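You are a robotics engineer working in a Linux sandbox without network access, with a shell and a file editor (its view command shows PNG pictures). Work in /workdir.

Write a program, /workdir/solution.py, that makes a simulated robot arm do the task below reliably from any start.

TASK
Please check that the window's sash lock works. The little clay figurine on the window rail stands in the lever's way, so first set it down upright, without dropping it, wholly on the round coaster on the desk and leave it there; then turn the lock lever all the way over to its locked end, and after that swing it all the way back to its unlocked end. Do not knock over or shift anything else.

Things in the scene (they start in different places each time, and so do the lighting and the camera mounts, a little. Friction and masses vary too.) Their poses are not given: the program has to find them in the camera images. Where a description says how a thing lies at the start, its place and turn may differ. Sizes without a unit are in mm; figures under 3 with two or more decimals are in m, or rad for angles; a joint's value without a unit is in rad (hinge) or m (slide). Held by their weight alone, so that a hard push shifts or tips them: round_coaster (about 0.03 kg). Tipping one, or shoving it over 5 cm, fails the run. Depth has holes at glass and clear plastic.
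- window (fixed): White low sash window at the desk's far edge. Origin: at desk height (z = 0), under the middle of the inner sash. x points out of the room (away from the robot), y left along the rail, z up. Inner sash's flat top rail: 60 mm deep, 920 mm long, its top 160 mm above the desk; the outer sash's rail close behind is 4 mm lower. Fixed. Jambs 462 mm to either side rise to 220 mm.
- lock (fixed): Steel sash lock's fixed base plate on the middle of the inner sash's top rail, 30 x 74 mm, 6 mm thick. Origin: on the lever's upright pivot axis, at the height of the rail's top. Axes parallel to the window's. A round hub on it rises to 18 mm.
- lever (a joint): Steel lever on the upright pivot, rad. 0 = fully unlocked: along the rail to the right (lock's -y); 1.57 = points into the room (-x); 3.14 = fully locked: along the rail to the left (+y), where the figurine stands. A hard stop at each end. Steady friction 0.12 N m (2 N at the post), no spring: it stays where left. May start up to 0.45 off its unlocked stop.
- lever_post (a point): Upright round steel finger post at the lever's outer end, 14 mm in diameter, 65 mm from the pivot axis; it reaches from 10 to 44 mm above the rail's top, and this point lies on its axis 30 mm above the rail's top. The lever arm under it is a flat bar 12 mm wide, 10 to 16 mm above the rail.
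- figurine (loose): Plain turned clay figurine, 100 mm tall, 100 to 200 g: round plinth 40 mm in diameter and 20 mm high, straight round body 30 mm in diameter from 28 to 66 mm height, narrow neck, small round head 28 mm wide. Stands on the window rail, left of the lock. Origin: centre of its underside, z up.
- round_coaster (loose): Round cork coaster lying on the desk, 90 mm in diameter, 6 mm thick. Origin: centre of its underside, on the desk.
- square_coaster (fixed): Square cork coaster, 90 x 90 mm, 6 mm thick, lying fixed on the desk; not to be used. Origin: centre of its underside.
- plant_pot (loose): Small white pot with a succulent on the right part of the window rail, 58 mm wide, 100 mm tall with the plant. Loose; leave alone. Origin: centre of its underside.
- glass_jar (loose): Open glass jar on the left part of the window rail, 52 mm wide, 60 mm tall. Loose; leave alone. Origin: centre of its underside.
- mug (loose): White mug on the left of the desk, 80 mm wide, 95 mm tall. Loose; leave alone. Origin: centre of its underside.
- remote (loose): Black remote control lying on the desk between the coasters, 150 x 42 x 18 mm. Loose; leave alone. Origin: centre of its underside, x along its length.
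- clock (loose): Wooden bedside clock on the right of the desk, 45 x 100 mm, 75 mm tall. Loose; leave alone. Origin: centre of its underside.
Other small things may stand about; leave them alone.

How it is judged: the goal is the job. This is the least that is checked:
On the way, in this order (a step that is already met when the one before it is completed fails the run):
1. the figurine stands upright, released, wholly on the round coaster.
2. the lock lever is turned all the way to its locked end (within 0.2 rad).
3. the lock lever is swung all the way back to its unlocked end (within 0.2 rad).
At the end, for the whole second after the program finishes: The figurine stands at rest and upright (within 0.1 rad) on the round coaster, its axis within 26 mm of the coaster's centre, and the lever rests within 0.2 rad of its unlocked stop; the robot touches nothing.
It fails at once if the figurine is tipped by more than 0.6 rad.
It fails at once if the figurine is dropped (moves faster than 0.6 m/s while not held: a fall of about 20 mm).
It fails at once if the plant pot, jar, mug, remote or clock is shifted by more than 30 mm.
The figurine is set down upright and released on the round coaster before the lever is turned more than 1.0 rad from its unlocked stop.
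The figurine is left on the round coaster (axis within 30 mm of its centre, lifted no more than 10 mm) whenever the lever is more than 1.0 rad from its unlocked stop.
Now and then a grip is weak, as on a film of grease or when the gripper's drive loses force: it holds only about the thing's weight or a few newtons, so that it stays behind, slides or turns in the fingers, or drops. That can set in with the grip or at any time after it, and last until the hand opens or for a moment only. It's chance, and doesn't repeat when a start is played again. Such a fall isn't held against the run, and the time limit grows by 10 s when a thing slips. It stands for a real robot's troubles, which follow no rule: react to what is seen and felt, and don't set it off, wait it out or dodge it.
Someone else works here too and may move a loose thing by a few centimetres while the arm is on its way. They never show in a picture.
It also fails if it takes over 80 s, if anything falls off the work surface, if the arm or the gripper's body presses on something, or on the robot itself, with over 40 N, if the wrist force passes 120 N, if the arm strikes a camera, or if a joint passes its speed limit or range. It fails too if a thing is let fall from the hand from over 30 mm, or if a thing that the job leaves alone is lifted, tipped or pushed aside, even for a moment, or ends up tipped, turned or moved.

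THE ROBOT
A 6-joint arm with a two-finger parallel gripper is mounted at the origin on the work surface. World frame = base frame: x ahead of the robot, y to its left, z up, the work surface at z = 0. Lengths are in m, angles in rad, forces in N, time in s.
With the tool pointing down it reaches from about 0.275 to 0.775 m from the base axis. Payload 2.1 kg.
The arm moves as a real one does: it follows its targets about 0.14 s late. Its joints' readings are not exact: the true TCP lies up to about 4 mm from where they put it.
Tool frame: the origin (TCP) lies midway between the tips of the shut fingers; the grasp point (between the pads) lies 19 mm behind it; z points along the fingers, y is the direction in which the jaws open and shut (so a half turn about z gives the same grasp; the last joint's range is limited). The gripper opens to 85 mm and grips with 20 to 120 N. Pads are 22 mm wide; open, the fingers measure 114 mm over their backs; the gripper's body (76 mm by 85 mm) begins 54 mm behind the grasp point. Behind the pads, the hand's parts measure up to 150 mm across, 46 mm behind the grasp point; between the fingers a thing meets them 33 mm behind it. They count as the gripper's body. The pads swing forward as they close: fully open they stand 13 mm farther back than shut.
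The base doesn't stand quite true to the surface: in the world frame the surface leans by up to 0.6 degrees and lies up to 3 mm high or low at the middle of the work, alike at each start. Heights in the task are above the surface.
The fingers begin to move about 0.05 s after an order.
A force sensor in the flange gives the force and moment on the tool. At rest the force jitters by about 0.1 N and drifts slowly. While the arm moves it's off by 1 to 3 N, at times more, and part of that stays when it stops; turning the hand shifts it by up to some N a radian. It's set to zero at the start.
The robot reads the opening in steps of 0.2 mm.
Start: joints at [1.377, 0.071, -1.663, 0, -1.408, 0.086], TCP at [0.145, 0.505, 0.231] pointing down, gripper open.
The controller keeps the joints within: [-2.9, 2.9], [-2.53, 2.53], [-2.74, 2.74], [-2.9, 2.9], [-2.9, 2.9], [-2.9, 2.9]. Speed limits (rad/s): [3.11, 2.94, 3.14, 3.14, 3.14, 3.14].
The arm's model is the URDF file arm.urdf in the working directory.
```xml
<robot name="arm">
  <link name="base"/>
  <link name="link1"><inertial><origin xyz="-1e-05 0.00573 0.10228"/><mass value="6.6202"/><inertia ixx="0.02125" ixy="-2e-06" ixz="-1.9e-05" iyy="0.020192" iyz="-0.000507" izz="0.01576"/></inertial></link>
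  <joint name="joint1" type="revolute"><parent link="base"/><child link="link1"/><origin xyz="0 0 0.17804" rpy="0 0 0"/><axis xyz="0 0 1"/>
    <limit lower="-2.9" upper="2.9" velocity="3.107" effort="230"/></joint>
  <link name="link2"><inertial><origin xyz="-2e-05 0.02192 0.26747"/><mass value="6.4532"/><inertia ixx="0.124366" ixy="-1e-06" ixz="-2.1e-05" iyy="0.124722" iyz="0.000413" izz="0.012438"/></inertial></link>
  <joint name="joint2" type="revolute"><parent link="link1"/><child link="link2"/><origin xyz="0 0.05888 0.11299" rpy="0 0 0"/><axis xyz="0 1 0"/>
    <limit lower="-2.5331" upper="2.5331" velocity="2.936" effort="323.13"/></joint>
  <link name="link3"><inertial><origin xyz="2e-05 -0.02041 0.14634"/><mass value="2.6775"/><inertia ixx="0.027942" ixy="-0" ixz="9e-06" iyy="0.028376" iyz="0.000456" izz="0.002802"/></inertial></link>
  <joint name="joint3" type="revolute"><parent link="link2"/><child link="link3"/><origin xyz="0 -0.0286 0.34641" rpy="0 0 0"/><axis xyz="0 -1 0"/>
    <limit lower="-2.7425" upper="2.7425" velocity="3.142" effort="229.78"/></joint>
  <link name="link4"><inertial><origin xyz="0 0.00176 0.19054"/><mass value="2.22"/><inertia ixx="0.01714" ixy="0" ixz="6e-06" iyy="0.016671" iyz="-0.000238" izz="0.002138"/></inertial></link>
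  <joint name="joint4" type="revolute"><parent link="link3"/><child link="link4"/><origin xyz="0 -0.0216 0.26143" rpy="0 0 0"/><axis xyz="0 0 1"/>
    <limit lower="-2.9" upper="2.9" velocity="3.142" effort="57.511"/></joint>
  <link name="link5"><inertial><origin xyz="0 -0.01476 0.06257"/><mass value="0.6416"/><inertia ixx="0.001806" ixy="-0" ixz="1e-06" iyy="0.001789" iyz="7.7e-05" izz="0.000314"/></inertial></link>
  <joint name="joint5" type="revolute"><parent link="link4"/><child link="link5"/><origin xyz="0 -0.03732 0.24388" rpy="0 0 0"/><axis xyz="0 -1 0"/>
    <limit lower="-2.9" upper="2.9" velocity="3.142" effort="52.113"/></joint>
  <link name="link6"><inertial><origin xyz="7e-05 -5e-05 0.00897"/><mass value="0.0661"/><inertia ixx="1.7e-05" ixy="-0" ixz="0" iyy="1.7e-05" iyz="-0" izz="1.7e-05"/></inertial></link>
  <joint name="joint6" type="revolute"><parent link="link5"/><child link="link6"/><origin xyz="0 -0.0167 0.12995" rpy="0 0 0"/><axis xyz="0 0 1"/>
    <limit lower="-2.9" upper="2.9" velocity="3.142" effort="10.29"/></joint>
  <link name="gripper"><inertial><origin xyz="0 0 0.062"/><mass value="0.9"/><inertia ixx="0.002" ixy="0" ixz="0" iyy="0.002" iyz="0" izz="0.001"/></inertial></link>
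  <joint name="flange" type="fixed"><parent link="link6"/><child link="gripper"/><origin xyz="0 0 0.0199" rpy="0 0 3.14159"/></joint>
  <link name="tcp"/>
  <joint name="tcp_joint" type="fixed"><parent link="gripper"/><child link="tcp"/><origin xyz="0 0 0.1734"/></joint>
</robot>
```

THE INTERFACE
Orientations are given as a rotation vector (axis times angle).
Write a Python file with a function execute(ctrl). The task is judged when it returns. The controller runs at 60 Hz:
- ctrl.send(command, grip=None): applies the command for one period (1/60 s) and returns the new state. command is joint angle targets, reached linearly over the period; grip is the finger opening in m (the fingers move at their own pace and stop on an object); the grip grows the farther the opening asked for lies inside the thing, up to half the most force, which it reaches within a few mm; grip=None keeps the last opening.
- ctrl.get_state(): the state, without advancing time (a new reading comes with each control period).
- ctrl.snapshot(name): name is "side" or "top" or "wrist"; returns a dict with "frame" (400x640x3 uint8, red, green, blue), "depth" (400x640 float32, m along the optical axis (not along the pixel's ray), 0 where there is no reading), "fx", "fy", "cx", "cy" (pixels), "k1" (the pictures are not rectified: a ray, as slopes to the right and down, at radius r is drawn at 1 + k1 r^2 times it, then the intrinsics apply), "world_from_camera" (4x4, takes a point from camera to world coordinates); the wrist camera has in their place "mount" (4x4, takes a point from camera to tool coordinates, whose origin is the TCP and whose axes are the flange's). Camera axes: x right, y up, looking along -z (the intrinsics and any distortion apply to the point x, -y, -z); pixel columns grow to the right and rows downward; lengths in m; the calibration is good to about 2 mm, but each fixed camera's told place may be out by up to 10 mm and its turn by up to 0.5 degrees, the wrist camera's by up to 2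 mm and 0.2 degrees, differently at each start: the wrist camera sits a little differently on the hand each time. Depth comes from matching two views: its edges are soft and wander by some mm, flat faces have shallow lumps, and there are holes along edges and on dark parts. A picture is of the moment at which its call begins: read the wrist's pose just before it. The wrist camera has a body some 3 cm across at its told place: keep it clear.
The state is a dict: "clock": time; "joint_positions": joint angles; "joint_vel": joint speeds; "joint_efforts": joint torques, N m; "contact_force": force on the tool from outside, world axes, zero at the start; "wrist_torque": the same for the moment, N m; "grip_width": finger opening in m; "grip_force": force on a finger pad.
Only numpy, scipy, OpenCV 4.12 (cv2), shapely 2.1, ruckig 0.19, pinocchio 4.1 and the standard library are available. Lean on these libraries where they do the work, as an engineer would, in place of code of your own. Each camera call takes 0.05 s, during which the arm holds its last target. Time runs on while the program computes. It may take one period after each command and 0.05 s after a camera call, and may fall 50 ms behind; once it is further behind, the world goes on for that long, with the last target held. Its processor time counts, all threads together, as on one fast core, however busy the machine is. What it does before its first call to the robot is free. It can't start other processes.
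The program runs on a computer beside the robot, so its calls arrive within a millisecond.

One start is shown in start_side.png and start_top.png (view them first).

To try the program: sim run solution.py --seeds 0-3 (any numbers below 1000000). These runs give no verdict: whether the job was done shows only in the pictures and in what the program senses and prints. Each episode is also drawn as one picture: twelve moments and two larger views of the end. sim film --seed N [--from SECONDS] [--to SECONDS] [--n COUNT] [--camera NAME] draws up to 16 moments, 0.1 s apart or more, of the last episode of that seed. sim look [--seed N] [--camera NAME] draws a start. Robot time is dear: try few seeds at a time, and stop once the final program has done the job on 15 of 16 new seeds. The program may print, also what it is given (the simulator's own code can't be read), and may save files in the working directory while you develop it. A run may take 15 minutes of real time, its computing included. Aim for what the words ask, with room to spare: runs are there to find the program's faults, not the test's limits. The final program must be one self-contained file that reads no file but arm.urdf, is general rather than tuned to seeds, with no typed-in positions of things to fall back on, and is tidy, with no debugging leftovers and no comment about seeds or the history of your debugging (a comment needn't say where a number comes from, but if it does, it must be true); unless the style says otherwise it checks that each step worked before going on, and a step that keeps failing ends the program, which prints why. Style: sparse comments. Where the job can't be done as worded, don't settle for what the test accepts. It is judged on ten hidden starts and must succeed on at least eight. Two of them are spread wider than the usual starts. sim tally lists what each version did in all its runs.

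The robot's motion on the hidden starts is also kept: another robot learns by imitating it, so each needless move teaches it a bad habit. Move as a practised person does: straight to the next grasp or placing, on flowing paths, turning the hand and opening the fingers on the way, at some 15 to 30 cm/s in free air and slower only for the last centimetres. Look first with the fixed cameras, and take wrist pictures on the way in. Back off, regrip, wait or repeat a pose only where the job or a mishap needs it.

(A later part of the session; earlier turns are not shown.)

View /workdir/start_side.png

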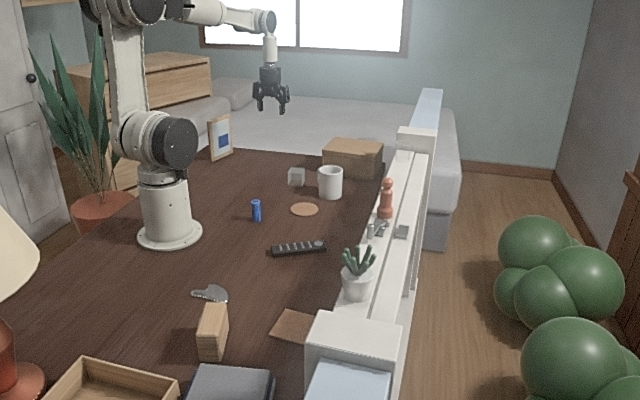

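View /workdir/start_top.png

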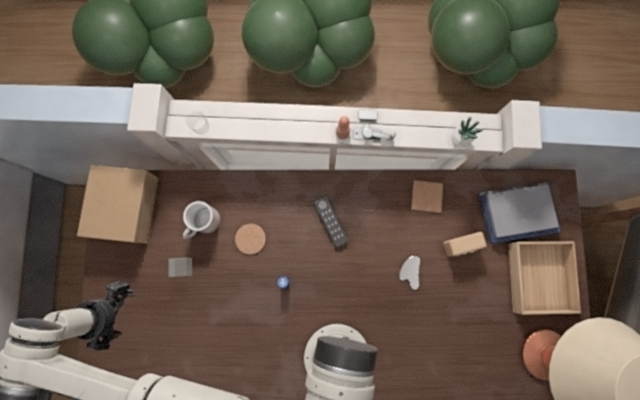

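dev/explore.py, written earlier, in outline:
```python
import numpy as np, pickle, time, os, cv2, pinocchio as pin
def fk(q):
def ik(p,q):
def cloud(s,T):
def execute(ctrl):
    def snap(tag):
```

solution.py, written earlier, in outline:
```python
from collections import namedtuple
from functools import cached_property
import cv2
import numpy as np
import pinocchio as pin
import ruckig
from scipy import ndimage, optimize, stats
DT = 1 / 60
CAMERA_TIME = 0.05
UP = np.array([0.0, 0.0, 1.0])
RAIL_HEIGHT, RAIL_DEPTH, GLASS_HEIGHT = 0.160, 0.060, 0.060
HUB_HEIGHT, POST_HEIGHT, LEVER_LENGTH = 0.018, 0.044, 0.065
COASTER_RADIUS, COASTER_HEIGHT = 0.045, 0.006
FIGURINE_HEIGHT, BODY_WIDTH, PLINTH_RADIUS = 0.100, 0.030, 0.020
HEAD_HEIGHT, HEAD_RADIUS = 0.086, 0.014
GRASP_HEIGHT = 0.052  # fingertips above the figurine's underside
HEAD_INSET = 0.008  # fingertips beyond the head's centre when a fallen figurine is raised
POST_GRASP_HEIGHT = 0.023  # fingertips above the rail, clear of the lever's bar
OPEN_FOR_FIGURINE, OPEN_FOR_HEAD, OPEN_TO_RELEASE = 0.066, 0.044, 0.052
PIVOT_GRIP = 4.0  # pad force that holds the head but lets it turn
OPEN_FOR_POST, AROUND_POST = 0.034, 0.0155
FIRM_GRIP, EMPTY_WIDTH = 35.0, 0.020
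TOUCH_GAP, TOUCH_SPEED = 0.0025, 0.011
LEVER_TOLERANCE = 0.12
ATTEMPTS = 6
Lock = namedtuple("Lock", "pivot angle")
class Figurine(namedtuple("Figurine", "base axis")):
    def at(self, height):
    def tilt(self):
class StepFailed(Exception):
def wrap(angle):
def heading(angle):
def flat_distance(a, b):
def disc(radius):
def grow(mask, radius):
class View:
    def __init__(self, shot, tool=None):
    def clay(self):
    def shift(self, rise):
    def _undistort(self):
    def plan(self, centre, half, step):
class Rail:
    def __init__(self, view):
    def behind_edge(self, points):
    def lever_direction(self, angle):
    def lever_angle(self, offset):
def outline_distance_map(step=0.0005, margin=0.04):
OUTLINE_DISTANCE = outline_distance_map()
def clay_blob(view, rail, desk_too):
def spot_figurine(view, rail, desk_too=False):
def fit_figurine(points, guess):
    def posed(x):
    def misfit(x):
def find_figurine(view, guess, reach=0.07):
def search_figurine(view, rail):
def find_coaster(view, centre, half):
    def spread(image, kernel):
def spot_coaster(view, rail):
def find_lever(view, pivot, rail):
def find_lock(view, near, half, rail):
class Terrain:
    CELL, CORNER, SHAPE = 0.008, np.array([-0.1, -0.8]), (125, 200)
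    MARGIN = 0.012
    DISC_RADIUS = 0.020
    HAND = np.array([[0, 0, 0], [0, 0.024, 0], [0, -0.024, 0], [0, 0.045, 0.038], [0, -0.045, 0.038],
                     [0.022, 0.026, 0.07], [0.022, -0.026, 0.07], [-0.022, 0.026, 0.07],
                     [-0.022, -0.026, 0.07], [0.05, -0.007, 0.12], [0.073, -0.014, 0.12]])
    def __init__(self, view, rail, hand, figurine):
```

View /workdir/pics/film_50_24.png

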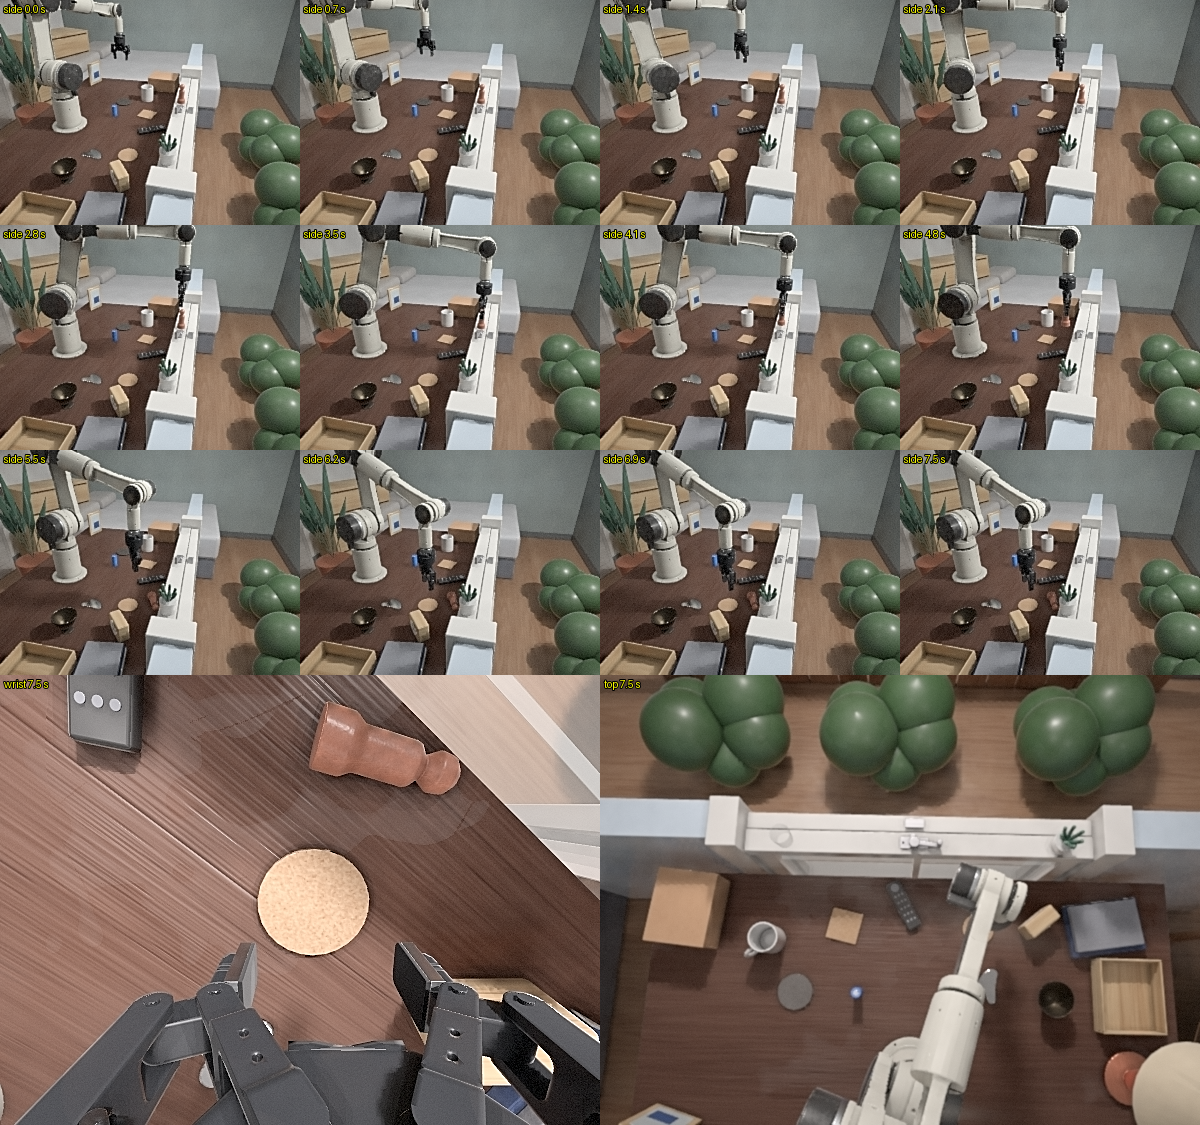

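```bash
cd /workdir; cat > dev/t4.py <<'E'
import sys;sys.path.insert(0,'.');sys.path.insert(0,'dev')
from solution import *
from explore import fk
import pickle
np.set_printoptions(precision=3,suppress=True,linewidth=200)
log,shots=pickle.load(open('data/r_1b4f.pkl','rb'))
v=View(shots[0][2]);r=Rail(v);v.shift(.16-r.seen_height);T=Terrain(v,r,np.array([.145,.505,.23]),spot_figurine(v,r))
print(r.__dict__)
for n,st,w in shots[-11:]:
    if w: 
        vv=View(w,fk(st['joint_positions']));T.update(vv,.05)
i,j=T._cells(np.array([.529,-.192]))
print(T.heights[i-3:i+12,j-4:j+5]);print(T.glass[i-3:i+12,j-4:j+5])
E
python3 dev/t4.py
```

```text
{'seen_height': 0.15068158507347107, 'offset': np.float64(0.565933674876164), 'yaw': np.float64(-0.002431426090847412)}
[[0.002 0.003 0.003 0.003 0.003 0.023 0.029 0.032 0.035]
 [0.002 0.003 0.003 0.02  0.023 0.03  0.034 0.035 0.035]
 [0.003 0.004 0.024 0.029 0.029 0.03  0.034 0.034 0.034]
 [0.004 0.008 0.027 0.03  0.029 0.028 0.031 0.031 0.028]
 [0.003 0.008 0.023 0.028 0.028 0.025 0.017 0.018 0.009]
 [0.003 0.003 0.015 0.023 0.02  0.014 0.003 0.003 0.004]
 [0.002 0.001 0.001 0.004 0.003 0.002 0.002 0.001 0.001]
 [0.142 0.137 0.137 0.    0.    0.    0.146 0.148 0.143]
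 [0.161 0.162 0.163 0.163 0.159 0.161 0.164 0.163 0.166]
 [0.163 0.163 0.163 0.163 0.163 0.163 0.163 0.163 0.163]
 [0.163 0.163 0.164 0.163 0.163 0.164 0.164 0.163 0.163]
 [0.161 0.163 0.163 0.164 0.164 0.163 0.163 0.164 0.163]
 [0.163 0.161 0.163 0.164 0.163 0.164 0.164 0.163 0.164]
 [0.163 0.164 0.162 0.163 0.163 0.164 0.164 0.163 0.162]
 [0.163 0.163 0.163 0.163 0.164 0.164 0.164 0.164 0.163]]
[[0.   0.   0.   0.   0.   0.   0.   0.   0.  ]
 [0.   0.   0.   0.   0.   0.   0.   0.   0.  ]
 [0.   0.   0.   0.   0.   0.   0.   0.   0.  ]
 [0.   0.   0.   0.   0.   0.   0.   0.   0.  ]
 [0.   0.   0.   0.   0.   0.   0.   0.   0.  ]
 [0.06 0.06 0.06 0.06 0.06 0.06 0.06 0.06 0.06]
 [0.06 0.06 0.06 0.06 0.06 0.06 0.06 0.06 0.06]
 [0.06 0.06 0.06 0.06 0.06 0.06 0.06 0.06 0.06]
 [0.06 0.06 0.06 0.06 0.06 0.06 0.06 0.06 0.06]
 [0.06 0.06 0.06 0.06 0.06 0.06 0.06 0.06 0.06]
 [0.06 0.06 0.06 0.06 0.06 0.06 0.06 0.06 0.06]
 [0.   0.   0.   0.   0.   0.   0.   0.   0.  ]
 [0.   0.   0.   0.   0.   0.   0.   0.   0.  ]
 [0.   0.   0.   0.   0.   0.   0.   0.   0.  ]
 [0.   0.   0.   0.   0.   0.   0.   0.   0.  ]]
```

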